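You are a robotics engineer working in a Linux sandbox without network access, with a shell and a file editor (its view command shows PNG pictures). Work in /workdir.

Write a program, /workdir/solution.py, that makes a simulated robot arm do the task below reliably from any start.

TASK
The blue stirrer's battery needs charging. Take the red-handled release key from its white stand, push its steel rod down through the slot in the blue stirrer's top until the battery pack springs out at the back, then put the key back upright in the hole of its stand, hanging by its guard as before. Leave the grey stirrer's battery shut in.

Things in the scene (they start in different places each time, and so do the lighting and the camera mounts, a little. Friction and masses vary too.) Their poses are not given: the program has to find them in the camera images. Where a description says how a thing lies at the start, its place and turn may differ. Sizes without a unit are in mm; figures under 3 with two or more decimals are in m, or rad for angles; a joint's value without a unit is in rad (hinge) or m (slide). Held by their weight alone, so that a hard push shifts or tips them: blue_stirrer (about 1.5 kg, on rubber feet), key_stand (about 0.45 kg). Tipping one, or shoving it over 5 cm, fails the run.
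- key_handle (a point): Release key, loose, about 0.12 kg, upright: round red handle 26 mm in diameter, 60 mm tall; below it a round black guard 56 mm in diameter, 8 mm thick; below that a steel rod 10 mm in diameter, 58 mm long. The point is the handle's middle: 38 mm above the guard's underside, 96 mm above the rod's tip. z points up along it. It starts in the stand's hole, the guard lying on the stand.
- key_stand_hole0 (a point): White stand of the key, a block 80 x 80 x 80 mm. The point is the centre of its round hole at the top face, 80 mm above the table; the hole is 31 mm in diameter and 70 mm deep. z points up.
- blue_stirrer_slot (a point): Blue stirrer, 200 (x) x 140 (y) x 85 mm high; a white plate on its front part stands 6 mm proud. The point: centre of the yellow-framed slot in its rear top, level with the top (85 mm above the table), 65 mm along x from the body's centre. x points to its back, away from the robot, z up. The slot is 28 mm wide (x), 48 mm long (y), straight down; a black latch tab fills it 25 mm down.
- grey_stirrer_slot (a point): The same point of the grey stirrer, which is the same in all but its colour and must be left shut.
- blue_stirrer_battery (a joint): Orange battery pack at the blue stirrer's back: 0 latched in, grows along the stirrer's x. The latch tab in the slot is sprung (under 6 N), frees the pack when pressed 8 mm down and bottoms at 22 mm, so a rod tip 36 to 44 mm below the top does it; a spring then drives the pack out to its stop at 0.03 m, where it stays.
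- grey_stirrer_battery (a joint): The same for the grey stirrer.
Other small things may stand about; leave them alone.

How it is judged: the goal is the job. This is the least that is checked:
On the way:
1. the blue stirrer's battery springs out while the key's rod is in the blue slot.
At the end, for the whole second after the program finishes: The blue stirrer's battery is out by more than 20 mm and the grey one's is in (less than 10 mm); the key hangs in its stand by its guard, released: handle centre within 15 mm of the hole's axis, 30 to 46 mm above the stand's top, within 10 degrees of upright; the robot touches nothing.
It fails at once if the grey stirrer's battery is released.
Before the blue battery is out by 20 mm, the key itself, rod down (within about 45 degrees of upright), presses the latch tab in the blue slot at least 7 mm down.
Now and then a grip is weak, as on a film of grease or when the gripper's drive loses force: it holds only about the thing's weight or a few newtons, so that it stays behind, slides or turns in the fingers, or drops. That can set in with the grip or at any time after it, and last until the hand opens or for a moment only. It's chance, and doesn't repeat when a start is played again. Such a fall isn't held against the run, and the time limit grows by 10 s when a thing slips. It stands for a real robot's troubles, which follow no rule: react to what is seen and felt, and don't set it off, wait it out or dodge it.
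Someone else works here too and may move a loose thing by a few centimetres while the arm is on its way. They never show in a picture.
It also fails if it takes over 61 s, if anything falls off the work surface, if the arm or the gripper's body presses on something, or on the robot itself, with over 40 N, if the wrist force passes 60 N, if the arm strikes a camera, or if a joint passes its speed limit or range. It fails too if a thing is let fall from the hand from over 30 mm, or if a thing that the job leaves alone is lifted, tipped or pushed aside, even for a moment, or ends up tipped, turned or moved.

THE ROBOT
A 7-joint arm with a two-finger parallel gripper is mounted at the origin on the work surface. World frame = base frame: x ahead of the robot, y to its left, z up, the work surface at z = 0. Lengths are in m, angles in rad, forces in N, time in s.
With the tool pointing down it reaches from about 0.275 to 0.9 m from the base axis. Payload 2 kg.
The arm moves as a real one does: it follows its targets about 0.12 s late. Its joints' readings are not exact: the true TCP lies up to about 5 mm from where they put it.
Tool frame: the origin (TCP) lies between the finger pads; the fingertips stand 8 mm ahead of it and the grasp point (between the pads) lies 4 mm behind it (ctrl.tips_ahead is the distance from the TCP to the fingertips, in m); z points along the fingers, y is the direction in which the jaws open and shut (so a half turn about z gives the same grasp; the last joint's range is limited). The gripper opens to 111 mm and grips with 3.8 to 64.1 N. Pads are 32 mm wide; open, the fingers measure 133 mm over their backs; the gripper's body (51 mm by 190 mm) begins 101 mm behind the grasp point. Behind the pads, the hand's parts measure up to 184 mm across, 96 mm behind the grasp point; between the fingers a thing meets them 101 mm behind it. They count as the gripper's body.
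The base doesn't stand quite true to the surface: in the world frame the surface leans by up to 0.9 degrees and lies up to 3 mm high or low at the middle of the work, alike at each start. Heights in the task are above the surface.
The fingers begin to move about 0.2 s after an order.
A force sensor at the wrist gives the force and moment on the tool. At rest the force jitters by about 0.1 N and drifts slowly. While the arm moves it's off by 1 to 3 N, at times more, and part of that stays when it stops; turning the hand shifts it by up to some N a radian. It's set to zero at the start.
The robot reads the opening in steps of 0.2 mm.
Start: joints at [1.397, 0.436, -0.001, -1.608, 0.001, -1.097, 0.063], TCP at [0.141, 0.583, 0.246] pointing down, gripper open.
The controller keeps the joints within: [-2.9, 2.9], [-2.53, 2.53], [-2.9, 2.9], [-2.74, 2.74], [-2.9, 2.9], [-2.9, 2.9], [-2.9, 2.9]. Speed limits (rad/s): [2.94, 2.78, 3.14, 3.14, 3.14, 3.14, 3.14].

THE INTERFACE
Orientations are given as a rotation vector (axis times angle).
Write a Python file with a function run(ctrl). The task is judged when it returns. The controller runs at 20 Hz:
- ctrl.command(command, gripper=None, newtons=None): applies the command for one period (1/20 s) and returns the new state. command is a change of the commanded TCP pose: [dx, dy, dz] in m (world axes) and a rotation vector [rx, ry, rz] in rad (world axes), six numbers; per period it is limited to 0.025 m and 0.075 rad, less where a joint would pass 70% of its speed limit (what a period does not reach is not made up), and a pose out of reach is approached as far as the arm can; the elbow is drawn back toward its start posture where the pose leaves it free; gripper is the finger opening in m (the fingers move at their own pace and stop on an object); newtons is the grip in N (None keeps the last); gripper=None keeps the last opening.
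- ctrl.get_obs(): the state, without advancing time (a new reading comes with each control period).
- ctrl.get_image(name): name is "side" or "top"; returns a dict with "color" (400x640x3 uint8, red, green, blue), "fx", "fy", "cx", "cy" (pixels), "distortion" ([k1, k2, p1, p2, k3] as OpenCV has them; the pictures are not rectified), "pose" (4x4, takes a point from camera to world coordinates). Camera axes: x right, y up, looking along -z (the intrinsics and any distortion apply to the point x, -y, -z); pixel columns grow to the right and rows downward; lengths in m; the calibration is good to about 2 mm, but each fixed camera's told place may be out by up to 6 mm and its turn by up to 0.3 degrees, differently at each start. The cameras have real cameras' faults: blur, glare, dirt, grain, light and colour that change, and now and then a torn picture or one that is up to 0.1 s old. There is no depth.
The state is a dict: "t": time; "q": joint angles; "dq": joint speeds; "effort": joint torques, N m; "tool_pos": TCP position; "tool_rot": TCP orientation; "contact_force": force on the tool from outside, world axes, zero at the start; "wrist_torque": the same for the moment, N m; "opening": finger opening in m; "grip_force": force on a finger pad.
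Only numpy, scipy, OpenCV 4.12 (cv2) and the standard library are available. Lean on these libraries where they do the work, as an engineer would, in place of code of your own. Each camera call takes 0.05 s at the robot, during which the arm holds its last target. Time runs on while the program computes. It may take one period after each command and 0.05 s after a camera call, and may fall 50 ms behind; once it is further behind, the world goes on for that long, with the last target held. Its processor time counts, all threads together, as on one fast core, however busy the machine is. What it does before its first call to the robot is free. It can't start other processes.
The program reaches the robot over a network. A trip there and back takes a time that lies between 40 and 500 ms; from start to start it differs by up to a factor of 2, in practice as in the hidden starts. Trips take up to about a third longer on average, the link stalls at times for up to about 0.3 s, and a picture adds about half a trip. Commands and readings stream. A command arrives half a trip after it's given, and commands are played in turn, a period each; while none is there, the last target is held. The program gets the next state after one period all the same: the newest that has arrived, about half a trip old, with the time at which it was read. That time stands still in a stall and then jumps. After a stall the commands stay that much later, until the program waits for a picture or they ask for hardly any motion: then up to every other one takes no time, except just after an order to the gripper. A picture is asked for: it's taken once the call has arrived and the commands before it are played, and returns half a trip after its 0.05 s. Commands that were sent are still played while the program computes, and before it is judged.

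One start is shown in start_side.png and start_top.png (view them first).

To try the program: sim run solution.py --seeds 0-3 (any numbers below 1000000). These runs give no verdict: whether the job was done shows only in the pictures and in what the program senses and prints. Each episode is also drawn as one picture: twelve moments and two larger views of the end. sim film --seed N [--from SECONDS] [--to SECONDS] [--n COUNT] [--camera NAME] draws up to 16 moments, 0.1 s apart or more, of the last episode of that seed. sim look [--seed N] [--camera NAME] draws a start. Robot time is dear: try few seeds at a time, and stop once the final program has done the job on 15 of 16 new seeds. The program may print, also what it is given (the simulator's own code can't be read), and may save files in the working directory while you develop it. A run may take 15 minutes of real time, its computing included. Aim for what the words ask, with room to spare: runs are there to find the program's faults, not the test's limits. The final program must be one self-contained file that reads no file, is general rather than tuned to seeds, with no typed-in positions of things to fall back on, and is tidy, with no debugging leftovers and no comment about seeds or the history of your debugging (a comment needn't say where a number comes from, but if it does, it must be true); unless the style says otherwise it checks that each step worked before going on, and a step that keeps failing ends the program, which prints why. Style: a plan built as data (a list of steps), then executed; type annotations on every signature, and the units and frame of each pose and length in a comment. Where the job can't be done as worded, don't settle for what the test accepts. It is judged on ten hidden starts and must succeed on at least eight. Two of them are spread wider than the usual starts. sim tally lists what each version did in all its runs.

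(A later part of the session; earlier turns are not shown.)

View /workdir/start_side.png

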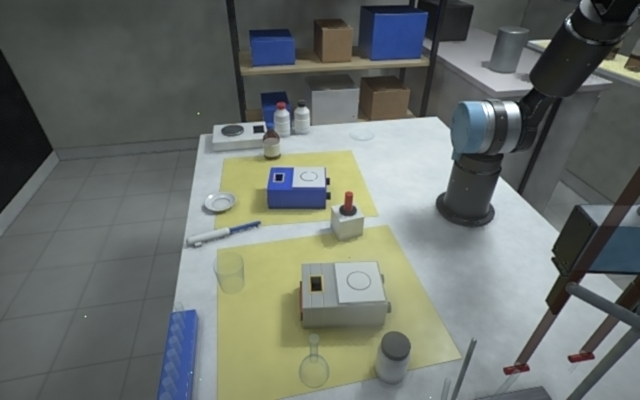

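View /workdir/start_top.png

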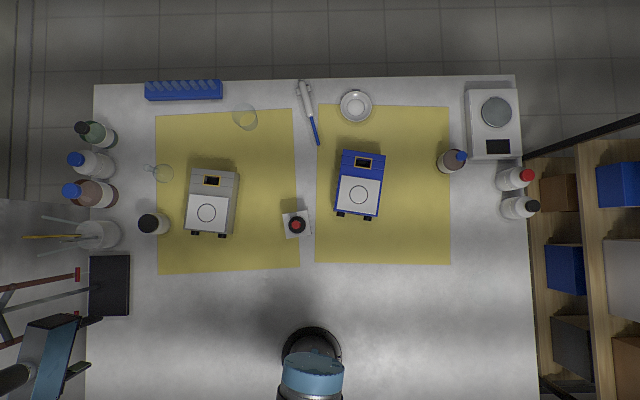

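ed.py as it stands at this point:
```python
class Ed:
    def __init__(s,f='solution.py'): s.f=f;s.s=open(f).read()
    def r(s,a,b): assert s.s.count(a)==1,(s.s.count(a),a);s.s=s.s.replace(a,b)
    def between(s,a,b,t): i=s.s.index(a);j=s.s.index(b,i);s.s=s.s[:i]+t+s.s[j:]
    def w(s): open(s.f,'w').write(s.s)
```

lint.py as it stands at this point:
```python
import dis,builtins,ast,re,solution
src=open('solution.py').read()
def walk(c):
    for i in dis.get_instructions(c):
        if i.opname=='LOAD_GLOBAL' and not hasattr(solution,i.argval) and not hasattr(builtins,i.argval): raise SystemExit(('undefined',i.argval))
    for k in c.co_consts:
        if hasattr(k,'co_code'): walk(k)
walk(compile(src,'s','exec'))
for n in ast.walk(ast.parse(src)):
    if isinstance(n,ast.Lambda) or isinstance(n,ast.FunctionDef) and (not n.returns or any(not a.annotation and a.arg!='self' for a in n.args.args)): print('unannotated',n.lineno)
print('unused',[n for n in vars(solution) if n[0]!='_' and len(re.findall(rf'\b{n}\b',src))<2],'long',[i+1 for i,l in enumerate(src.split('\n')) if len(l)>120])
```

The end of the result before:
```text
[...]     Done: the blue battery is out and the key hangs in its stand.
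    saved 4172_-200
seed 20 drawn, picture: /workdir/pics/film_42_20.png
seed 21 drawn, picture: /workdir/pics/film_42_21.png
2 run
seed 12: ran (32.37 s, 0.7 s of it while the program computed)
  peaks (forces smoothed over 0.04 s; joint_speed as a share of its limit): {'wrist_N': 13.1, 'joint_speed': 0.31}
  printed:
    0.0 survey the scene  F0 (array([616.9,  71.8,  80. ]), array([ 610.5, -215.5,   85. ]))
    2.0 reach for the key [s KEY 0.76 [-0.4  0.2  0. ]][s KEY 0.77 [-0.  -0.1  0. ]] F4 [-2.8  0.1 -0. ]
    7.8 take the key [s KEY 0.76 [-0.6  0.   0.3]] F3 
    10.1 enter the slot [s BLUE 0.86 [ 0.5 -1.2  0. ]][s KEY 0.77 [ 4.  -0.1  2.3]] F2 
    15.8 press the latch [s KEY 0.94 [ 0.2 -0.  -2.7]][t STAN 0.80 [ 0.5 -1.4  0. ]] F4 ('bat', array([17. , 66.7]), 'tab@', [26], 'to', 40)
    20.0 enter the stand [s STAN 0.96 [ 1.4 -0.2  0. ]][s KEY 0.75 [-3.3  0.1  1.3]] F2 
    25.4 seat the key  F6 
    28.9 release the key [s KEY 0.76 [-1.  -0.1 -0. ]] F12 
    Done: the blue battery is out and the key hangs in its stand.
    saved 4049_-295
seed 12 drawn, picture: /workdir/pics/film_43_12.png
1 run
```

```bash
cd /workdir; (cat solution.py; cat <<'E'
def run(ctrl):
    cv2.setNumThreads(1);j=Job(ctrl)
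    try: survey(j)
    except StepFailed as e: print('RES FAIL',e);return
    print('RES',*['%.2f %.2f'%(locate_key(v,j.key,[5]).score,track_blue_stirrer(v,j.blue,8).score) for v in j.first_views],j.key.pos[:2].round(2),j.blue.pos[:2].round(2),round(j.blue.rot.as_rotvec()[2],2),[round(battery_shows(v,j.blue),2) for v in j.first_views])
E
) > dev.py; sim run dev.py --seeds 30-53 | grep -E "RES|Error"
```

```bash
cd /workdir; wc -l solution.py; sed -n '/what the job knows/,$p' solution.py
```

```text
    RES 0.91 0.92 0.83 0.91 [ 0.62 -0.07] [0.56 0.14] 0.09 [0.0, 0.0]
    RES 0.89 0.92 0.87 0.85 [ 0.59 -0.1 ] [ 0.56 -0.24] -0.04 [0.01, 0.0]
    RES 0.92 0.92 0.92 0.91 [ 0.53 -0.07] [ 0.54 -0.28] -0.11 [0.0, 0.0]
    RES 0.94 0.92 0.94 0.92 [ 0.62 -0.01] [ 0.5  -0.31] -0.19 [0.0, 0.0]
    RES 0.91 0.92 0.84 0.94 [ 0.57 -0.05] [0.52 0.22] 0.1 [0.0, 0.0]
    RES 0.93 0.93 0.91 0.93 [0.47 0.05] [ 0.63 -0.28] 0.3 [0.0, 0.0]
    RES 0.92 0.87 0.90 0.95 [ 0.47 -0.09] [0.66 0.17] -0.05 [0.0, 0.0]
    RES 0.93 0.93 0.89 0.92 [0.56 0.03] [ 0.49 -0.18] 0.15 [0.0, 0.29]
    RES 0.93 0.93 0.88 0.93 [ 0.56 -0.13] [0.5  0.16] 0.1 [0.0, 0.0]
    RES 0.90 0.88 0.93 0.91 [0.43 0.07] [ 0.51 -0.31] -0.13 [0.0, 0.0]
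    RES 0.93 0.93 0.91 0.90 [ 0.49 -0.07] [ 0.52 -0.32] -0.3 [0.0, 0.0]
    RES 0.92 0.92 0.93 0.95 [0.58 0.1 ] [0.53 0.3 ] 0.25 [0.0, 0.0]
    RES 0.93 0.92 0.89 0.95 [ 0.58 -0.04] [0.67 0.15] 0.15 [0.0, 0.0]
    RES 0.93 0.93 0.92 0.94 [ 0.51 -0.07] [0.53 0.1 ] 0.25 [0.0, 0.0]
    RES 0.92 0.87 0.95 0.96 [0.45 0.14] [0.58 0.34] 0.33 [0.0, 0.0]
    RES 0.93 0.93 0.92 0.96 [ 0.57 -0.06] [0.65 0.15] 0.21 [0.0, 0.0]
    RES 0.93 0.92 0.85 0.96 [0.52 0.13] [0.62 0.32] 0.1 [0.0, 0.0]
    RES 0.94 0.90 0.94 0.94 [ 0.49 -0.05] [0.62 0.26] -0.3 [0.0, 0.0]
    RES 0.92 0.91 0.93 0.96 [ 0.58 -0.14] [0.62 0.17] 0.13 [0.0, 0.0]
    RES 0.93 0.90 0.94 0.95 [0.47 0.03] [0.54 0.29] 0.09 [0.0, 0.0]
    RES 0.92 0.93 0.81 0.93 [0.47 0.13] [0.61 0.37] 0.34 [0.0, 0.0]
    RES 0.92 0.93 0.94 0.92 [0.46 0.14] [ 0.64 -0.15] -0.2 [0.0, 0.0]
    RES 0.93 0.93 0.81 0.87 [0.55 0.06] [ 0.57 -0.22] -0.35 [0.0, 0.0]
    RES 0.94 0.93 0.91 0.88 [0.44 0.08] [ 0.59 -0.16] 0.3 [0.0, 0.0]
```

```text
1184 solution.py
# ------------------------------------------------------------------------- what the job knows

TRAVEL_HEIGHT = 0.25  # m, world z of the TCP on long moves
PARK = np.array([0.26, 0.33, TRAVEL_HEIGHT])  # m, world: the TCP with the arm out of both cameras' way
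ROD_CLEARANCE = 0.032  # m, from the rod's tip down to the hole or slot that it hovers over
LAST_LOOK = 0.010  # m, the same for the last look before the rod goes in
GRASP_HEIGHT = 0.028  # m, key z of the TCP; the fingertips stay 12 mm above the guard
MOST_TILT = 1.42  # rad of the hand from the vertical; keeps the wrist above the stirrers
WIDE = 0.100  # m, finger opening around the key in its stand
MOVED = 0.005  # m; a larger change in a sighting is no longer taken for noise
TAB_DEPTH = 0.025  # m below the stirrer's top


class KeyIs(Enum):
    IN_STAND = auto()
    HELD = auto()  # in the hand, fit for work
    POORLY_HELD = auto()  # in the hand at a known pose, but in need of a fresh grip
    ASKEW = auto()  # in the hand at an unknown pose
    FALLEN = auto()  # seen lying somewhere
    LOST = auto()


class Job:
    """The robot, and all that is known of the scene."""

    stand: Pose  # world
    blue: Pose  # world, the blue stirrer
    key: Pose  # world; counts while the key isn't in the hand
    hold: Pose  # the key in the tool frame; counts while it is
    obstacles: list[Obstacle]  # counts while the key is fallen
    first_views: list[View]  # top and side, before anything has moved

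    def __init__(self, ctrl: Any) -> None:
        self.ctrl = ctrl
        self.arm = Arm(ctrl)
        self.corrections = {"top": np.zeros(6), "side": np.zeros(6)}  # see View.correct
        self.key_is: Optional[KeyIs] = None
        self.battery_out = False
        self.stroke = 0.015  # m, how far down to press the tab
        self.latest: dict[str, tuple[int, View]] = {}

    def look(self, camera: str, fresh: bool = False) -> View:
        """A picture; unless `fresh`, the last one serves if the arm has had no command since."""
        if fresh or camera not in self.latest or self.latest[camera][0] != self.arm.periods:
            self.latest[camera] = self.arm.periods, View(self.ctrl.get_image(camera), self.corrections[camera])
        return self.latest[camera][1]

    def watch(self, camera: str, find: Callable[[View], Sighting], expected: Pose,
              least: float = SEEN) -> Optional[Pose]:
        """A thing's world pose, or None if unseen. If it isn't at `expected`, two pictures must agree."""
        known, unseen = [expected], 0
        for attempt in range(4):
            pose, score = find(self.look(camera, fresh=attempt > 0))
            if score < least:
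                if score > 0.7 * least and length(pose.pos - expected.pos) < MOVED:
                    return expected  # too faint to measure, but just where it should be
                unseen += 1
                if unseen == 2:
                    break
            elif any(length(pose.pos - other.pos) < MOVED for other in known):
                return pose
            else:
                known.append(pose)
        return None

    def held_key(self) -> Pose:
        """World pose of the key in the hand."""
        return self.arm.tool.times(self.hold)

    def flipped(self, tilt: float) -> bool:
        """Whether tool x has to point away from the side camera at a `tilt` (rad; see facing)."""
        if abs(tilt) > 0.4:
            return tilt < 0
        return self.arm.target.axis(0)[:2] @ (self.first_views[1].origin - self.stand.pos)[:2] < 0

    def facing(self, point: Array, tilt: float = 0.0) -> Rotation:
        """The tool orientation at `point` (m, world) that lets the side camera see between the fingers.

        The vertical lies at `tilt` (rad) from tool -z toward tool x. A hand that leans far leans
        away from the camera.
        """
        heading = bearing(self.first_views[1].origin - point) + np.pi * self.flipped(tilt)
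        return Rotation.from_euler("ZY", [heading, -np.clip(tilt, -MOST_TILT, MOST_TILT)]) * POINT_DOWN


def tilt_of(hold: Pose) -> float:
    """Angle (rad) of a held key's z axis from tool -z toward tool x."""
    axis = hold.axis(2)
    return float(np.arctan2(axis[0], -axis[2]))


def at_height(pose: Pose, height: float) -> Pose:
    """A world pose moved vertically to `height` (m, world z)."""
    return pose.shifted((height - pose.pos[2]) * UP)


def tool_over(job: Job, hold: Pose, opening: Pose, gap: float = ROD_CLEARANCE) -> Pose:
    """The tool pose (world) that has a key (tool frame) upright, its tip `gap` (m) above an opening (world)."""
    rot = job.facing(opening.pos, tilt_of(hold))
    lower_third = hold.apply(-2 / 3 * ROD_LENGTH * UP)  # m, tool frame; centring it shares out any tilt that is left
    return Pose(opening.pos + (gap + ROD_LENGTH / 3) * UP - rot.apply(lower_third), rot)


def travel(job: Job, goal: Pose, height: float = TRAVEL_HEIGHT, speed: float = FREE_SPEED) -> None:
    """Move the tool to `goal` (world) at `speed` (m/s); any long way is made at `height` (m, world z)."""
    if length((goal.pos - job.arm.target.pos)[:2]) < 0.06:
        height = goal.pos[2]
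    start = at_height(job.arm.target, max(height, job.arm.target.pos[2]))
    job.arm.move(start, at_height(goal, height), goal, speed=speed)


def carry_over(job: Job, opening: Pose, gap: float = ROD_CLEARANCE) -> None:
    """Carry the key upright until its tip is `gap` (m) above a hole or slot (world)."""
    high, goal = tool_over(job, job.hold, opening), tool_over(job, job.hold, opening, gap)
    if length((goal.pos - job.arm.target.pos)[:2]) < 0.03:
        high = goal
    start = at_height(job.arm.target, max(high.pos[2], job.arm.target.pos[2]))
    job.arm.move(start, high, goal, speed=CARRY_SPEED)


def uncover(job: Job, thing: Pose) -> None:
    """Swing the arm out of the top camera's view of a thing (world)."""
    angle = bearing(thing.pos) + (-0.7 if bearing(thing.pos) > 0.2 else 0.55)
    spot = turn("z", angle).apply([0.5, 0, 0.29])  # m, world
    travel(job, Pose(spot, job.arm.target.rot), spot[2], CARRY_SPEED)


def see_key_in_stand(job: Job, expected: Pose, may_have_moved: bool = False) -> bool:
    """Update the key's pose if it hangs near `expected` (world); a stand that moved took it along."""
    seen = job.watch("side", partial(locate_key, guess=expected, radii=[28, 3]), expected)
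    if seen is None:
        return False
    if length(seen.pos - job.stand.pos) > 0.014:
        if not may_have_moved:
            return False
        job.stand = seen
    job.key = seen
    return True


def hand_shapes(job: Job) -> list[Array]:
    """The hand and what it carries, as convex shapes (m, world)."""
    shapes = [job.arm.tool.apply(shape) for shape in (HAND_BODY, *finger_boxes(job.arm.state["opening"]))]
    return shapes + [job.held_key().apply(shape) for shape in (ROD, GUARD, HANDLE) if job.arm.carrying]


def see_stand(job: Job, camera: str) -> bool:
    """Update the empty stand's pose. The side camera, less exact here, only tells of a move."""
    hidden = hand_shapes(job) if camera == "side" else []
    find = partial(locate, model=STAND, guess=job.stand, radii=[22, 3], hidden=hidden)
    seen = job.watch(camera, find, job.stand, 0.82 if camera == "top" else 0.7)
    if seen is not None and (camera == "top" or length(seen.pos - job.stand.pos) > MOVED):
        job.stand = seen
    return seen is not None


def see_stirrer(job: Job, camera: str) -> bool:
    """Update the blue stirrer's pose if it has moved."""
    find = partial(track_blue_stirrer, guess=job.blue, radius=30, hidden=hand_shapes(job))
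    seen = job.watch(camera, find, job.blue, 0.75)
    if seen is not None and length(seen.pos - job.blue.pos) > 0.003:
        job.blue = seen
    return seen is not None


def see_held_key(job: Job, looks: Sequence[Model], expected: Pose) -> Pose:
    """World pose of the key between the fingers, which can't have moved toward the side camera.

    If the picture is unclear, `expected` stands: the fingers still feel the key, and force guards what follows.
    """
    jaws = job.arm.tool.axis(1)
    find = partial(locate_key, guess=expected, radii=[20, 3], normal=np.cross(jaws, UP), looks=looks)
    seen = job.watch("side", find, expected, 0.55)
    return expected if seen is None or abs((seen.pos - expected.pos) @ jaws) > 0.015 else seen


def check_hold(job: Job) -> float:
    """Update the key's pose in the hand; returns how far it has slid up (m, world z)."""
    expected = job.held_key()
    seen = see_held_key(job, [KEY, GLARING_KEY], expected)
    if abs(seen.pos[2] - expected.pos[2]) < MOVED:
        seen = at_height(seen, expected.pos[2])
    job.hold = job.arm.tool.inverse().times(seen)
    return float(seen.pos[2] - expected.pos[2])


def lower_rod(job: Job, opening: Pose, stages: Sequence[Stage]) -> float:
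    """Feed the key down as Arm.feed does; the stages end at depths (m) of its tip below `opening` (world)."""
    above = job.arm.target.times(job.hold).pos[2] - ROD_LENGTH - opening.pos[2]  # m
    return job.arm.feed(-UP, [(above + depth, speed, limit) for depth, speed, limit in stages])


def enter(job: Job, opening: Callable[[Job], Pose], see: Callable[[Job, str], bool]) -> None:
    """Bring the rod's tip just past the rim of a hole or slot, following it if it's moved meanwhile."""
    for _ in range(4):
        carry_over(job, opening(job), LAST_LOOK)
        if not see(job, "side"):
            uncover(job, opening(job))
            if not see(job, "top"):
                raise StepFailed("neither camera sees the opening")
            carry_over(job, opening(job), LAST_LOOK)
        check_hold(job)
        aimed = opening(job)
        if length(tool_over(job, job.hold, aimed, LAST_LOOK).pos - job.arm.target.pos) > 0.002:
            carry_over(job, aimed, LAST_LOOK)
        if not lower_rod(job, aimed, [(-0.007, 0.02, 4.5), (0.006, CREEP, 4.5)]):
            return
        carry_over(job, aimed)
        see(job, "side")
        if length(opening(job).pos - aimed.pos) < MOVED:
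            job.key_is = KeyIs.ASKEW
            raise StepFailed("the rod is blocked at the rim")
    raise StepFailed("the opening keeps moving")


def battery_seen(job: Job, *cameras: str) -> bool:
    return any(battery_shows(job.look(camera), job.blue) > 0.25 for camera in cameras)


def rescue_grasps(key: Pose, obstacles: Sequence[Obstacle]) -> list[tuple[Pose, float]]:
    """Tool poses (world) and finger openings (m) for a fallen key, best first.

    The hand comes in from the handle's end, so that it stays above the key once that is upright.
    """
    axis = key.axis(2)
    level = pointing(bearing(axis), np.arcsin(axis[2]))  # its x axis points down, its y axis is level
    ranked = []
    for tilt, roll, along in itertools.product((0.0, 0.5, 0.8, 1.1, 1.25, 1.4), (0.0, -0.25, 0.25, -0.5, 0.5),
                                               (0.038, 0.048)):  # rad, rad, m of key z
        rot = level * Rotation.from_euler("ZY", [roll, -tilt]) * POINT_DOWN
        grasp = Pose(key.apply(along * UP) + rot.apply(0.004 * UP), rot)
        lean = np.arccos(-grasp.axis(2)[2])
        for opening in (0.070, 0.056, 0.046, 0.038):
            fingers = np.vstack(finger_boxes(opening, 5))
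            rise = max(0.002 - grasp.apply(fingers)[:, 2].min(), 0.0)  # m, to clear the table
            lifted = grasp.shifted(rise * UP)
            room = clearance(lifted.apply(np.vstack([fingers, HAND_BODY])), obstacles)
            if lean < 0.9 and rise < 0.010 and room > -0.006:
                cost = (200 * max(0.010 - room, 0) + 100 * rise + 15 * (0.070 - opening) + 10 * along
                        + lean**2 + abs(roll) + 0.3 * tilt + 2 * max(tilt - 1.1, 0))
                ranked.append((cost, lifted, opening))
    return [(grasp, opening) for _, grasp, opening in sorted(ranked, key=itemgetter(0))]


def showing_pose(job: Job, hold: Pose) -> Pose:
    """A tool pose (world) above the stand at which both cameras see a held key (tool frame)."""
    spot, tilt = at_height(job.stand, TRAVEL_HEIGHT).pos, tilt_of(hold)
    return Pose(spot, job.facing(spot, min(tilt, -0.8) if job.flipped(tilt) else max(tilt, 0.8)))


def map_obstacles(job: Job) -> list[Obstacle]:
    """The stirrers and the stand, with the arm out of the top camera's way."""
    see_stand(job, "top")
    see_stirrer(job, "top")
    top, side = job.first_views
    spots = [spot for spot in top.spots("dark", 3, STIRRER_TOP, 8)
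             if length(spot - job.blue.pos) > 0.12 and length(spot - job.stand.pos) > 0.08]
    grey = find_stirrer(top, side, GREY_STIRRER, spots).pose
    return [(job.blue, STIRRER_BULK), (job.blue, BATTERY_OUT if job.battery_out else BATTERY_IN),
            (grey, STIRRER_BULK), (grey, BATTERY_IN), (find_stand_yaw(job.look("top"), job.stand), STAND_BULK)]


# ------------------------------------------------------------------------------------- steps


def survey(job: Job) -> None:
    """Find the key and the blue stirrer, and bring the two cameras to agree on them."""
    top, side = views = [job.look(camera, fresh=True) for camera in ("top", "side")]
    keys = find_upright_key(top, side)
    blue = find_stirrer(top, side, BLUE_STIRRER, top.spots("blue", 8, STIRRER_TOP, 5))
    stirrers = [track_blue_stirrer(view, blue.pose, 14) for view in views]
    for name, (above, aside) in (("key", keys), ("blue stirrer", stirrers)):
        if min(above.score, aside.score) < 0.5 or length(above.pose.pos - aside.pose.pos) > 0.04:
            raise StepFailed(f"the cameras don't both see the {name}")
    points = [np.array([key.pose.pos, stirrer.pose.pos]) for key, stirrer in zip(keys, stirrers)]
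    pixels = [view.project(seen) for view, seen in zip(views, points)]
    corrections, (key_pos, slot_pos) = reconcile(views, pixels, points[0])
    key, slot = Pose(key_pos), Pose(slot_pos, stirrers[0].pose.rot)
    for camera, view, correction in zip(("top", "side"), views, corrections):
        view.correct(correction)
        job.corrections[camera] = correction
        again = job.look(camera, fresh=True)
        for model, pose in ((KEY, key), (BLUE_STIRRER, slot)):
            if length(match(again, model, pose, 8)[0] - match(view, model, pose, 8)[0]) > 0.8:  # px
                raise StepFailed("two pictures of the scene differ")
    job.first_views, job.key, job.stand, job.blue = views, key, key, slot
    job.key_is = KeyIs.IN_STAND


def reach_for_key(job: Job) -> None:
    """Hover over the key, look for it and for the fingers, and lower them around the handle."""
    arm = job.arm
    arm.open(WIDE, wait=False)
    hover = (GRASP_HEIGHT + 0.07) * UP  # m, key frame
    travel(job, Pose(job.key.pos + hover, job.facing(job.key.pos)))
    if not see_key_in_stand(job, job.key, may_have_moved=True):
        raise KeyLost("the key is no longer seen in its stand")
    fingers = locate(job.look("side"), open_fingers(arm.state["opening"]), arm.tool, [8, 3], arm.tool.axis(0))
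    if fingers.score > 0.45:
        arm.calibrate(arm.tool.axis(1) * ((fingers.pose.pos - arm.tool.pos) @ arm.tool.axis(1)))
    aimed = job.key
    above = Pose(aimed.pos + hover, job.facing(aimed.pos))
    arm.move(above)
    blocked = arm.feed(-UP, [(0.064, 0.09, 8.0), (0.070, 0.04, 8.0)])
    seen = see_key_in_stand(job, aimed, may_have_moved=True)
    if blocked or not seen or length(job.key.pos - aimed.pos) > 0.008:
        arm.move(above)
        raise StepFailed("the handle isn't midway between the fingers")
    job.key = aimed


def take_key(job: Job) -> None:
    """Grip the handle, lift the rod out of the hole, and see that the key came along."""
    job.arm.close()
    job.hold = job.arm.tool.inverse().times(job.key)
    job.key_is = KeyIs.HELD
    carry_over(job, job.key)
    if abs(check_hold(job)) > 0.008 or job.arm.state["grip_force"] < GRIP / 2:
        job.key_is = KeyIs.POORLY_HELD
        raise StepFailed("the grip is weak")


def enter_slot(job: Job) -> None:
    enter(job, attrgetter("blue"), see_stirrer)


def press_latch(job: Job) -> None:
    """Push the tab down, making up for any sliding in the fingers, and draw the rod out again."""
    # Against the dark slot only the handle's colour shows, so its sightings are compared among themselves.
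    handle = locate(job.look("side"), HANDLE_ONLY, job.held_key(), [6, 3], job.arm.tool.axis(0))
    bias = handle.pose.pos - job.held_key().pos  # m, world
    if lower_rod(job, job.blue, [(TAB_DEPTH + 0.008, 0.025, 12.0)]):
        job.key_is = KeyIs.ASKEW
        carry_over(job, job.blue)
        raise StepFailed("the rod is blocked in the slot")
    felt = float(np.clip(0.007 - job.arm.resisted, -0.003, 0.003))  # m, by which the tab lies deeper than thought
    for _ in range(3):
        lower_rod(job, job.blue, [(TAB_DEPTH + felt + job.stroke, CREEP, 8.0)])
        job.battery_out = battery_seen(job, "side")
        expected = job.held_key().shifted(bias)
        slide = see_held_key(job, [HANDLE_ONLY], expected).pos[2] - expected.pos[2]  # m
        if abs(slide) > MOVED:
            job.hold = job.arm.tool.inverse().times(job.held_key().shifted(slide * UP))
        if job.battery_out or slide < MOVED:
            break
    see_stand(job, "top")
    job.arm.glide(at_height(job.arm.target, tool_over(job, job.hold, job.blue).pos[2]), CARRY_SPEED)


def confirm_battery(job: Job) -> None:
    """Look for a battery that the side camera didn't show; if it's still in, press deeper next time."""
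    carry_over(job, job.stand)
    if not battery_seen(job, "top"):
        uncover(job, job.blue)
        see_stirrer(job, "top")
        if not battery_seen(job, "top", "side"):
            job.stroke += 0.004
            job.key_is = KeyIs.ASKEW
            raise StepFailed("the battery hasn't come out")
    job.battery_out = True


def enter_stand(job: Job) -> None:
    enter(job, attrgetter("stand"), see_stand)


def seat_key(job: Job) -> None:
    """Lower the rod into the hole until the guard lies on the stand."""
    stages = [(ROD_LENGTH - 0.010, 0.04, 7.0), (ROD_LENGTH - 0.003, CREEP, 5.0), (ROD_LENGTH + 0.002, CREEP / 2, 4.0)]
    for _ in range(2):
        left = lower_rod(job, job.stand, stages)
        if 0 < left < 0.008:
            return
        check_hold(job)
        if job.held_key().pos[2] - STAND_TOP < 0.008:
            return
        if left:
            break
    job.key_is = KeyIs.ASKEW
    carry_over(job, job.stand)
    raise StepFailed("the guard doesn't come down on the stand")


def release_key(job: Job) -> None:
    """Let go, draw the hand clear, and see that the key hangs in the stand."""
    placed = Pose(at_height(job.held_key(), STAND_TOP).pos)
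    job.key_is = KeyIs.LOST
    job.arm.open(WIDE)
    job.arm.move(job.arm.target.shifted(0.09 * UP))
    if not see_key_in_stand(job, placed):
        raise StepFailed("the key isn't seen hanging in its stand")
    job.key_is = KeyIs.IN_STAND


def find_lost_key(job: Job) -> None:
    """Look for the key in its stand and then, with the arm out of the way, everywhere."""
    arm = job.arm
    arm.open(max(arm.state["opening"], 0.046), wait=arm.state["opening"] > 0.6 * HANDLE_WIDTH)
    if length((arm.target.pos - job.stand.pos)[:2]) < 0.04:
        arm.move(at_height(arm.target, max(arm.target.pos[2], STAND_TOP + 0.11)))
        if see_key_in_stand(job, job.stand):
            job.key_is = KeyIs.IN_STAND
            return
    travel(job, Pose(PARK, turn("z", bearing(PARK) / 2) * POINT_DOWN))
    above = locate_key(job.look("top"), job.stand, [22, 3])
    aside = locate_key(job.look("side"), above.pose, [8, 3])
    if above.score > 0.7 and aside.score > 0.45 and length(above.pose.pos - aside.pose.pos) < MOVED:
        job.key, job.stand, job.key_is = above.pose, above.pose, KeyIs.IN_STAND
        return
    job.obstacles = map_obstacles(job)
    seen = job.watch("top", partial(find_fallen_key, side=job.look("side"), obstacles=job.obstacles), arm.tool, 0.5)
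    if seen is None:
        raise StepFailed("the key isn't seen lying still within reach")
    job.key, job.key_is = seen, KeyIs.FALLEN


def pick_up_fallen_key(job: Job) -> None:
    """Grip the fallen key in a way that clears the things around and lets the arm stand it up."""
    arm = job.arm
    job.key_is = KeyIs.LOST
    for (grasp, opening), flip in itertools.product(rescue_grasps(job.key, job.obstacles)[:30], (np.pi, 0.0)):
        grasp = Pose(grasp.pos, grasp.rot * turn("z", flip))
        hold = grasp.inverse().times(job.key)
        before = grasp.shifted(-0.11 * grasp.axis(2))
        if arm.can_follow([at_height(before, TRAVEL_HEIGHT), before, grasp, at_height(grasp, TRAVEL_HEIGHT),
                           showing_pose(job, hold), tool_over(job, hold, job.stand.shifted(-0.09 * UP))]):
            break
    else:
        raise StepFailed("the key lies where the hand can't get at it")
    arm.open(opening, wait=False)
    arm.move(at_height(before, TRAVEL_HEIGHT), before)
    if arm.feed(grasp.axis(2), [(0.100, 0.04, 7.0), (0.110, CREEP, 6.0)]) > 0.014:
        arm.move(before)
        raise StepFailed("the fingers are blocked on the way to the key")
    free = arm.force
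    arm.close()
    job.hold, job.key_is = arm.tool.inverse().times(job.key), KeyIs.ASKEW
    push = (arm.force - free) * [1, 1, 0]  # N, world: from a neighbour that the key now presses on
    if length(push) > TOUCH:
        arm.glide(arm.target.shifted(0.004 * push / length(push) + 0.002 * UP), CARRY_SPEED)


def measure_hold(job: Job) -> None:
    """Show the key to both cameras to learn how it sits in the fingers."""
    travel(job, showing_pose(job, job.hold), speed=CARRY_SPEED)
    views = [job.look("top"), job.look("side")]
    guess, jaws = job.held_key(), job.arm.tool.axis(1)
    poses = [about_handle(guess.apply(HANDLE_MIDDLE * UP), Rotation.from_rotvec(angle * jaws) * guess.rot)
             for angle in np.linspace(-1.2, 1.2, 9)]
    rough = best_of(triangulate(views, KEY, pose, 16) for pose in poses)
    found = refine_key(partial(triangulate, views, KEY, radius=4), rough, [jaws])
    if found.score < 0.5:
        raise StepFailed("the key isn't seen in the hand")
    job.hold = job.arm.tool.inverse().times(found.pose)
    # A leaning hand may work at the slot only if it then reaches back over the stand, where it has room.
    has_room = length(views[1].origin - job.blue.pos) < length(views[1].origin - job.stand.pos)
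    fit = abs(tilt_of(job.hold)) < 0.3 or (has_room and job.arm.can_follow([tool_over(job, job.hold, job.blue, -0.05)]))
    job.key_is = KeyIs.HELD if fit else KeyIs.POORLY_HELD


# -------------------------------------------------------------------------------------- plan

TRIES = 5  # failures of one step that end the program


class Step(NamedTuple):
    name: str
    action: Callable[[Job], None]
    key_is: Optional[KeyIs]  # the step is due only in this state; None is before the survey
    battery_in: bool = False  # if set, it's due only while the battery is in


def build_plan() -> list[Step]:
    def hang_up(state: KeyIs) -> list[Step]:
        return [
            Step("enter the stand", enter_stand, state),
            Step("seat the key", seat_key, state),
            Step("release the key", release_key, state),
        ]

    recovery = [
        Step("find the lost key", find_lost_key, KeyIs.LOST),
        Step("pick up the fallen key", pick_up_fallen_key, KeyIs.FALLEN),
        Step("measure the key in the hand", measure_hold, KeyIs.ASKEW),
        *hang_up(KeyIs.POORLY_HELD),
    ]
    work = [
        Step("reach for the key", reach_for_key, KeyIs.IN_STAND, battery_in=True),
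        Step("take the key", take_key, KeyIs.IN_STAND, battery_in=True),
        Step("enter the slot", enter_slot, KeyIs.HELD, battery_in=True),
        Step("press the latch", press_latch, KeyIs.HELD, battery_in=True),
        Step("confirm the battery", confirm_battery, KeyIs.HELD, battery_in=True),
        *hang_up(KeyIs.HELD),
    ]
    return [Step("survey the scene", survey, None), *recovery, *work]


def execute(plan: list[Step], job: Job) -> None:
    """Do the steps that are due, in order. After a failure, go through the plan again from the top."""
    failures: Counter[str] = Counter()
    pending = list(plan)
    while pending:
        step = pending.pop(0)
        if step.key_is is not job.key_is or (step.battery_in and job.battery_out):
            continue
        try:
            step.action(job)
        except StepFailed as failure:
            if isinstance(failure, KeyLost):
                job.key_is = KeyIs.LOST
            failures[step.name] += 1
            if failures[step.name] == TRIES:
                print(f"Stopped: '{step.name}' failed {TRIES} times: {failure}.")
                return
            print(f"{job.arm.state['t']:.1f} s: '{step.name}' failed: {failure}.")
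            pending = list(plan)
    print("Done: the blue battery is out and the key hangs in its stand.")


def run(ctrl: Any) -> None:
    cv2.setNumThreads(1)
    execute(build_plan(), Job(ctrl))
```

```bash
cd /workdir; python3 - <<'E'
from ed import Ed
e=Ed()
e.r('''stirrer: Pose) -> float:
    """The share of orange in that part of the picture which only a sprung battery covers."""''','''stirrer: Pose, hidden: Sequence[Array]) -> float:
    """The share of orange where only the sprung battery of a stirrer (world) shows, `hidden` (m, world) apart."""''')
e.r('''    for shape, value in ((BATTERY_OUT, 1), (BATTERY_IN, 0), (STIRRER_BULK, 0)):
        outline = np.rint(view.project(stirrer.apply(shape))).astype(np.int32)
        cv2.fillConvexPoly(region, cv2.convexHull(outline), value)
''','''    sprung, *others = (stirrer.apply(shape) for shape in (BATTERY_OUT, BATTERY_IN, STIRRER_BULK))
    for shape in (sprung, *others, *hidden):
        outline = np.rint(view.project(shape)).astype(np.int32)
        cv2.fillConvexPoly(region, cv2.convexHull(outline), int(shape is sprung))
''')
e.r('job.look(camera), job.blue) > 0.25','job.look(camera), job.blue, hand_shapes(job)) > 0.3')
e.r('''    felt = float(np.clip(0.007 - job.arm.resisted, -0.003, 0.003))  # m, by which the tab lies deeper than thought
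''','''    # The tab should have pushed back over the last 7 mm; any shortfall means that it lies deeper.
    felt = float(np.clip(0.007 - job.arm.resisted, -0.003, 0.003))  # m
''')
e.r('''def run(ctrl: Any)''','''def run(ctrl: Any)''')
e.w()
E
python3 lint.py && sim run solution.py --seeds 100-107
```

```text
unused ['run'] long []
seed 100: ran (28.79 s, 0.57 s of it while the program computed)
  peaks (forces smoothed over 0.04 s; joint_speed as a share of its limit): {'wrist_N': 17.79, 'joint_speed': 0.35}
  printed:
    Done: the blue battery is out and the key hangs in its stand.
seed 101: ran (30.23 s, 0.57 s of it while the program computed)
  peaks (forces smoothed over 0.04 s; joint_speed as a share of its limit): {'wrist_N': 13.04, 'joint_speed': 0.35}
  printed:
    Done: the blue battery is out and the key hangs in its stand.
seed 102: ran (30.56 s, 0.56 s of it while the program computed)
  peaks (forces smoothed over 0.04 s; joint_speed as a share of its limit): {'wrist_N': 14.85, 'joint_speed': 0.35}; upsets: ['blue_stirrer was moved 26 mm at 11.0 s']
  printed:
    Done: the blue battery is out and the key hangs in its stand.
seed 103: ran (35.18 s, 0.54 s of it while the program computed)
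  peaks (forces smoothed over 0.04 s; joint_speed as a share of its limit): {'wrist_N': 17.05, 'joint_speed': 0.33}; upsets: ['blue_stirrer was moved 18 mm at 12.3 s']
  printed:
    Done: the blue battery is out and the key hangs in its stand.
seed 104: ran (30.38 s, 0.58 s of it while the program computed)
  peaks (forces smoothed over 0.04 s; joint_speed as a share of its limit): {'wrist_N': 14.45, 'joint_speed': 0.36}
  printed:
    Done: the blue battery is out and the key hangs in its stand.
seed 105: ran (29.15 s, 0.58 s of it while the program computed)
  peaks (forces smoothed over 0.04 s; joint_speed as a share of its limit): {'wrist_N': 11.56, 'joint_speed': 0.31}; upsets: ['blue_stirrer was moved 29 mm at 6.7 s']
  printed:
    Done: the blue battery is out and the key hangs in its stand.
seed 106: ran (38.46 s, 0.54 s of it while the program computed)
  peaks (forces smoothed over 0.04 s; joint_speed as a share of its limit): {'wrist_N': 15.85, 'joint_speed': 0.32}
  printed:
    9.4 s: 'take the key' failed: the grip is weak.
    9.4 s: 'enter the stand' failed: the key slipped out of the fingers.
    Done: the blue battery is out and the key hangs in its stand.
seed 107: ran (32.4 s, 0.6 s of it while the program computed)
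  peaks (forces smoothed over 0.04 s; joint_speed as a share of its limit): {'wrist_N': 15.14, 'joint_speed': 0.35}
  printed:
    Done: the blue battery is out and the key hangs in its stand.
seed 100 drawn, picture: /workdir/pics/film_75_100.png
seed 101 drawn, picture: /workdir/pics/film_75_101.png
seed 102 drawn, picture: /workdir/pics/film_75_102.png
seed 103 drawn, picture: /workdir/pics/film_75_103.png
seed 104 drawn, picture: /workdir/pics/film_75_104.png
seed 105 drawn, picture: /workdir/pics/film_75_105.png
seed 106 drawn, picture: /workdir/pics/film_75_106.png
seed 107 drawn, picture: /workdir/pics/film_75_107.png
8 run
```

```bash
cd /workdir; sim run solution.py --seeds 108-115 | grep -v drawn; python3 - <<'E'
import cv2,glob,numpy as np
T=[]
for s in range(100,116):
    a=cv2.imread(glob.glob(f'pics/film_*_{s}.png')[0])[675:]
    q=cv2.resize(np.hstack([a[90:310,130:470],a[120:380,740:1020][:220]]),None,fx=1.5,fy=1.5,interpolation=2);cv2.putText(q,str(s),(5,25),0,.8,(0,0,255),2);T.append(q)
for n,k in(('m',0),('m2',8)): cv2.imwrite(n+'.png',np.vstack([np.hstack(T[i:i+2]) for i in range(k,k+8,2)]))
E
sim tally
```

View /workdir/m.png

View /workdir/m2.png

```text
seed 108: ran (32.51 s, 0.61 s of it while the program computed)
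  peaks (forces smoothed over 0.04 s; joint_speed as a share of its limit): {'wrist_N': 15.87, 'joint_speed': 0.35}; upsets: ['blue_stirrer was moved 27 mm at 7.0 s']
  printed:
    Done: the blue battery is out and the key hangs in its stand.
seed 109: ran (32.39 s, 0.56 s of it while the program computed)
  peaks (forces smoothed over 0.04 s; joint_speed as a share of its limit): {'wrist_N': 19.06, 'joint_speed': 0.33}
  printed:
    Done: the blue battery is out and the key hangs in its stand.
seed 110: ran (37.98 s, 0.57 s of it while the program computed)
  peaks (forces smoothed over 0.04 s; joint_speed as a share of its limit): {'wrist_N': 19.96, 'joint_speed': 0.32}
  printed:
    8.9 s: 'take the key' failed: the key slipped out of the fingers.
    Done: the blue battery is out and the key hangs in its stand.
seed 111: ran (30.02 s, 0.62 s of it while the program computed)
  peaks (forces smoothed over 0.04 s; joint_speed as a share of its limit): {'wrist_N': 18.51, 'joint_speed': 0.35}
  printed:
    Done: the blue battery is out and the key hangs in its stand.
seed 112: ran (34.29 s, 0.6 s of it while the program computed)
  peaks (forces smoothed over 0.04 s; joint_speed as a share of its limit): {'wrist_N': 12.61, 'joint_speed': 0.35}
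  printed:
    Done: the blue battery is out and the key hangs in its stand.
seed 113: ran (28.18 s, 0.57 s of it while the program computed)
  peaks (forces smoothed over 0.04 s; joint_speed as a share of its limit): {'wrist_N': 13.15, 'joint_speed': 0.32}
  printed:
    Done: the blue battery is out and the key hangs in its stand.
seed 114: ran (34.37 s, 0.59 s of it while the program computed)
  peaks (forces smoothed over 0.04 s; joint_speed as a share of its limit): {'wrist_N': 24.66, 'joint_speed': 0.42}
  printed:
    Done: the blue battery is out and the key hangs in its stand.
seed 115: ran (30.47 s, 0.56 s of it while the program computed)
  peaks (forces smoothed over 0.04 s; joint_speed as a share of its limit): {'wrist_N': 18.76, 'joint_speed': 0.38}
  printed:
    Done: the blue battery is out and the key hangs in its stand.
8 run
versions 1-2: 14 runs
version 3, drop.py: 2 runs, on seeds 0-1; peak wrist force 3 N, highest fall 64 mm, largest shift of a thing to be left alone 0 mm
version 4, drop.py: 2 runs, on seeds 0-1; peak wrist force 3 N, highest fall 64 mm, largest shift of a thing to be left alone 0 mm
version 5, dev.py: 4 runs, on seeds 6-9; peak wrist force 42 N, highest fall 0 mm, largest shift of a thing to be left alone 0 mm
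version 6, dev.py: 4 runs, on seeds 8-11; peak wrist force 22 N, highest fall 0 mm, largest shift of a thing to be left alone 0 mm
version 7, dev.py: 4 runs, on seeds 12-15; peak wrist force 17 N, highest fall 126 mm, largest shift of a thing to be left alone 14 mm
version 8, dev.py: 4 runs, on seeds 14-17; peak wrist force 4 N, highest fall 85 mm, largest shift of a thing to be left alone 0 mm
version 9, dev.py: 4 runs, on seeds 14-17; peak wrist force 19 N, highest fall 97 mm, largest shift of a thing to be left alone 0 mm
version 10, dev.py: 2 runs, on seeds 18-19; peak wrist force 28 N, highest fall 0 mm, largest shift of a thing to be left alone 0 mm
version 11, dev.py: 2 runs, on seeds 20-21; peak wrist force 3 N, highest fall 75 mm, largest shift of a thing to be left alone 0 mm
version 12, dev.py: 1 runs, on seeds 12; peak wrist force 13 N, highest fall 0 mm, largest shift of a thing to be left alone 0 mm
version 13, dev.py: 24 runs, on seeds 30-53; peak wrist force 0 N, highest fall 0 mm, largest shift of a thing to be left alone 0 mm
version 14, solution.py as it stands: 16 runs, on seeds 100-115; peak wrist force 25 N, highest fall 26 mm, largest shift of a thing to be left alone 0 mm
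```

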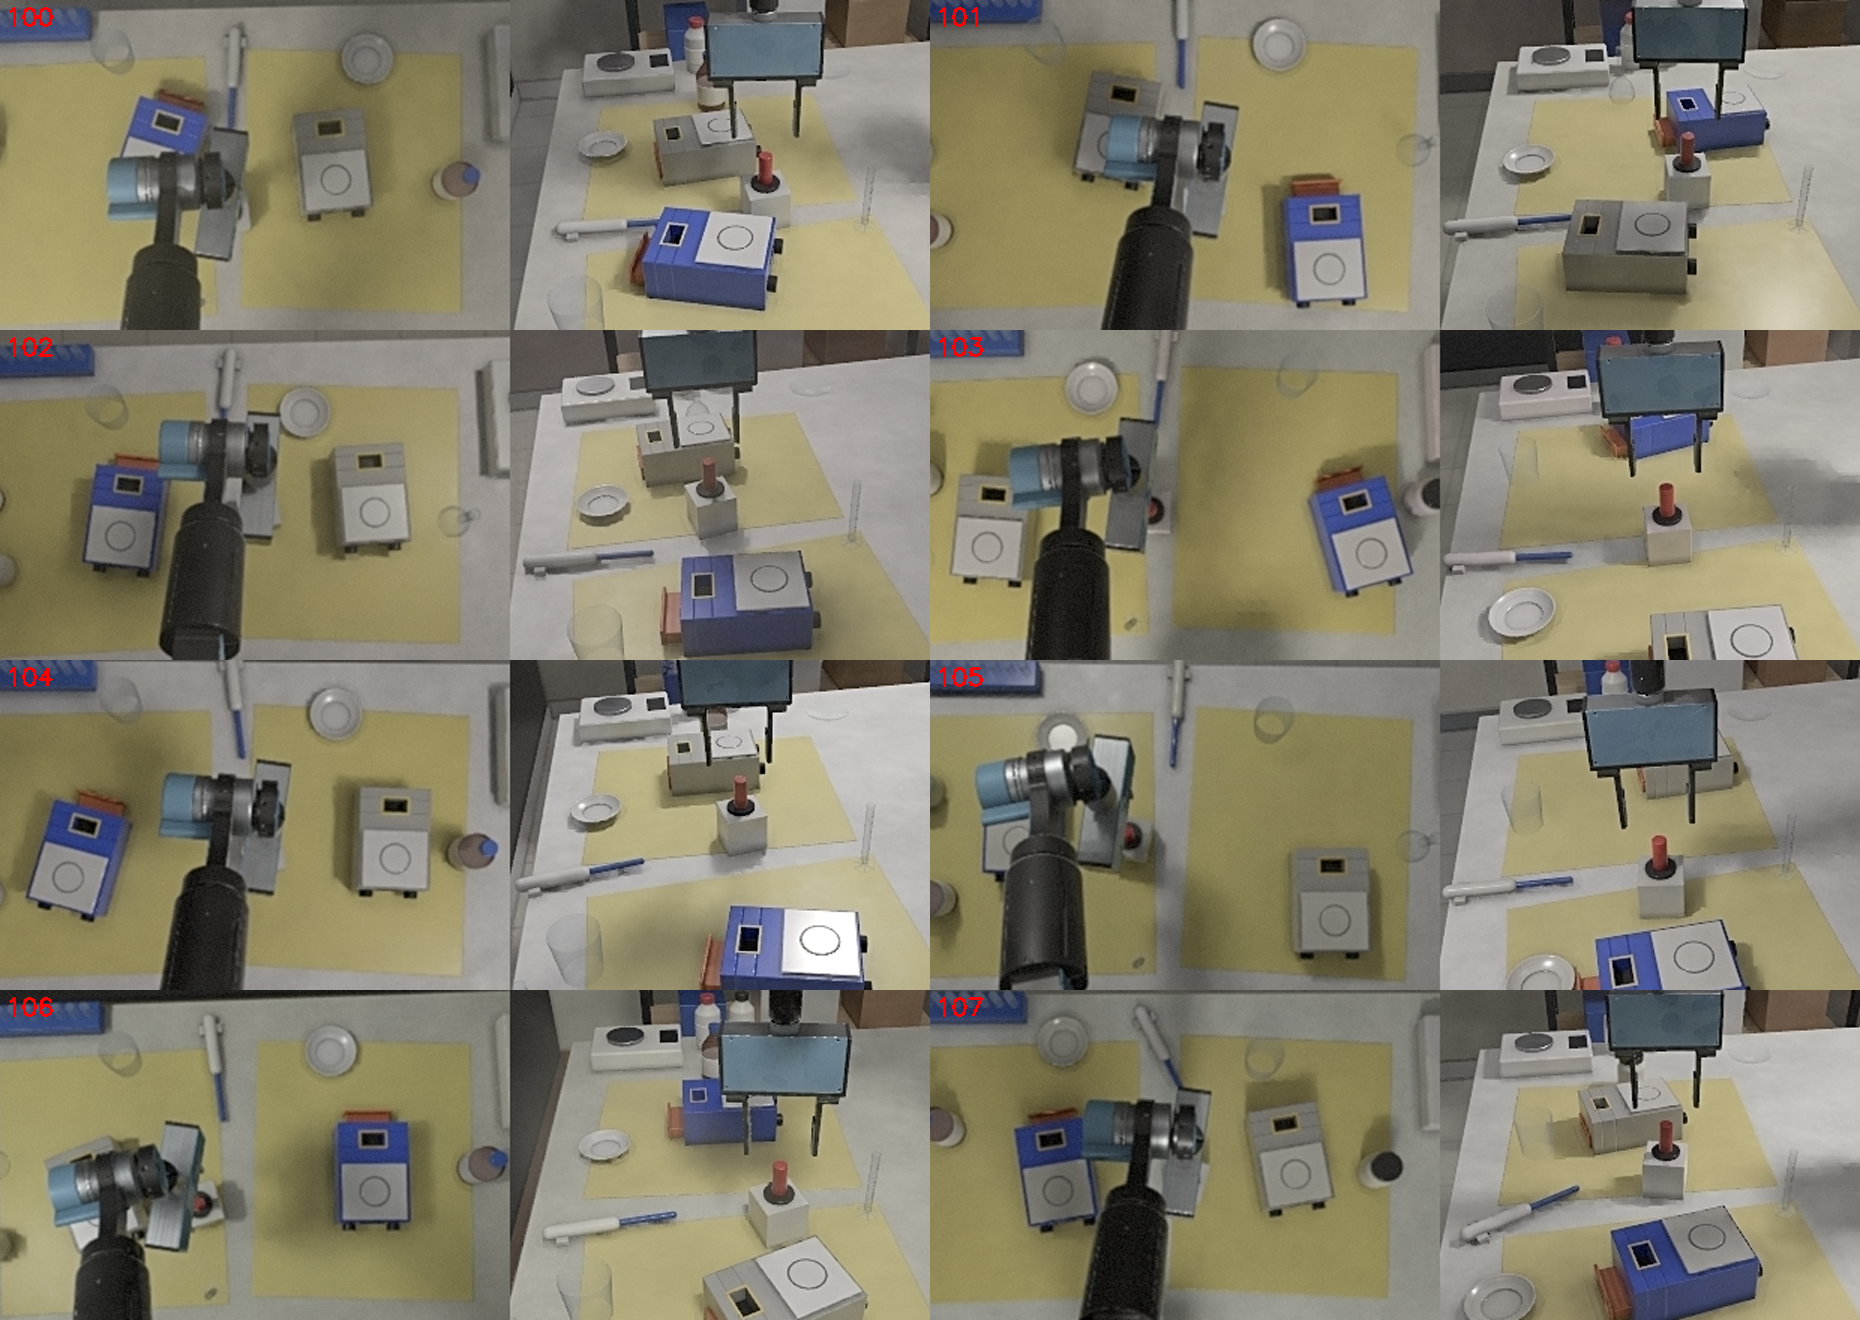

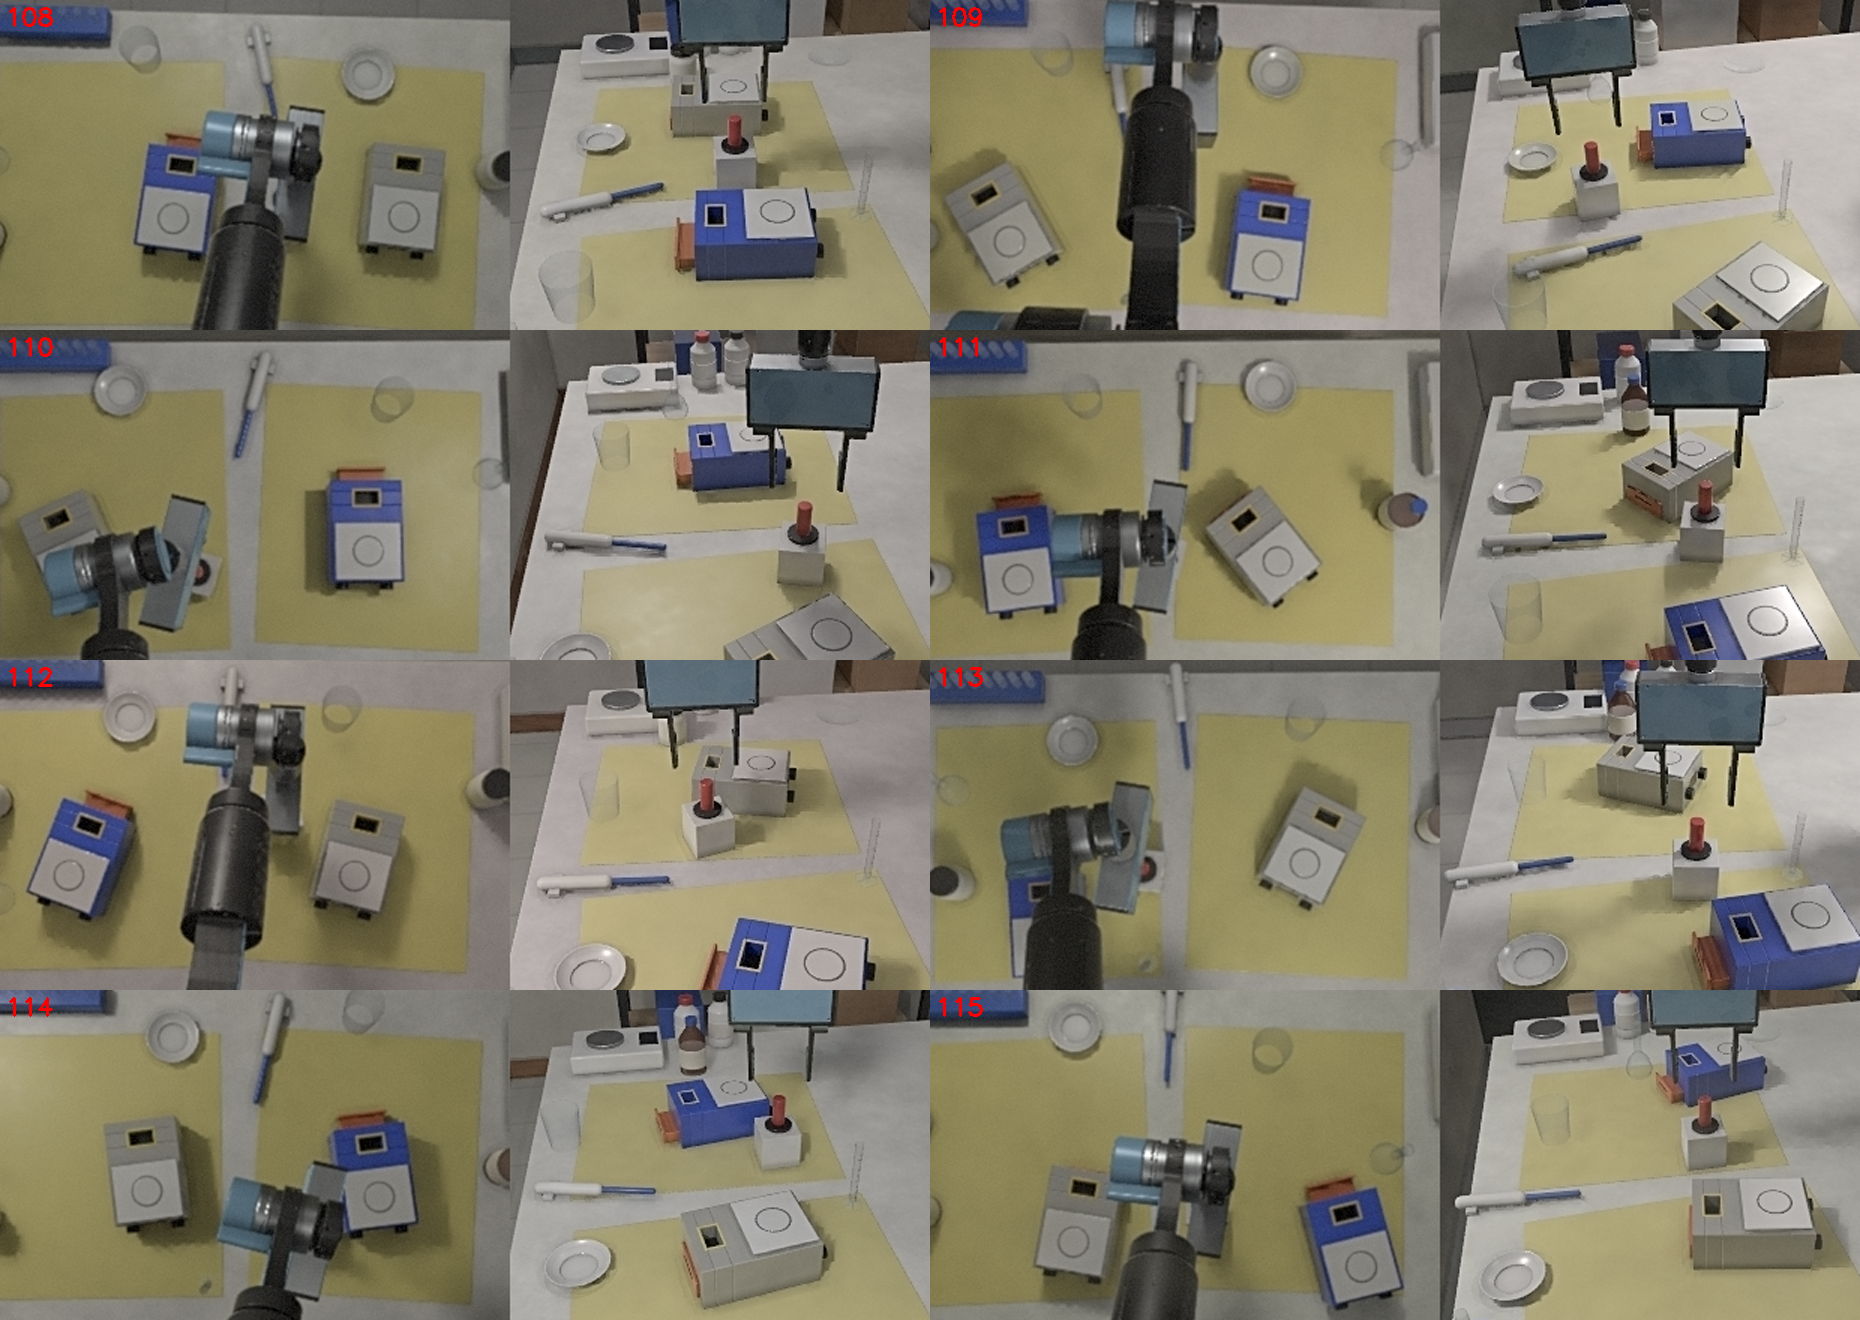

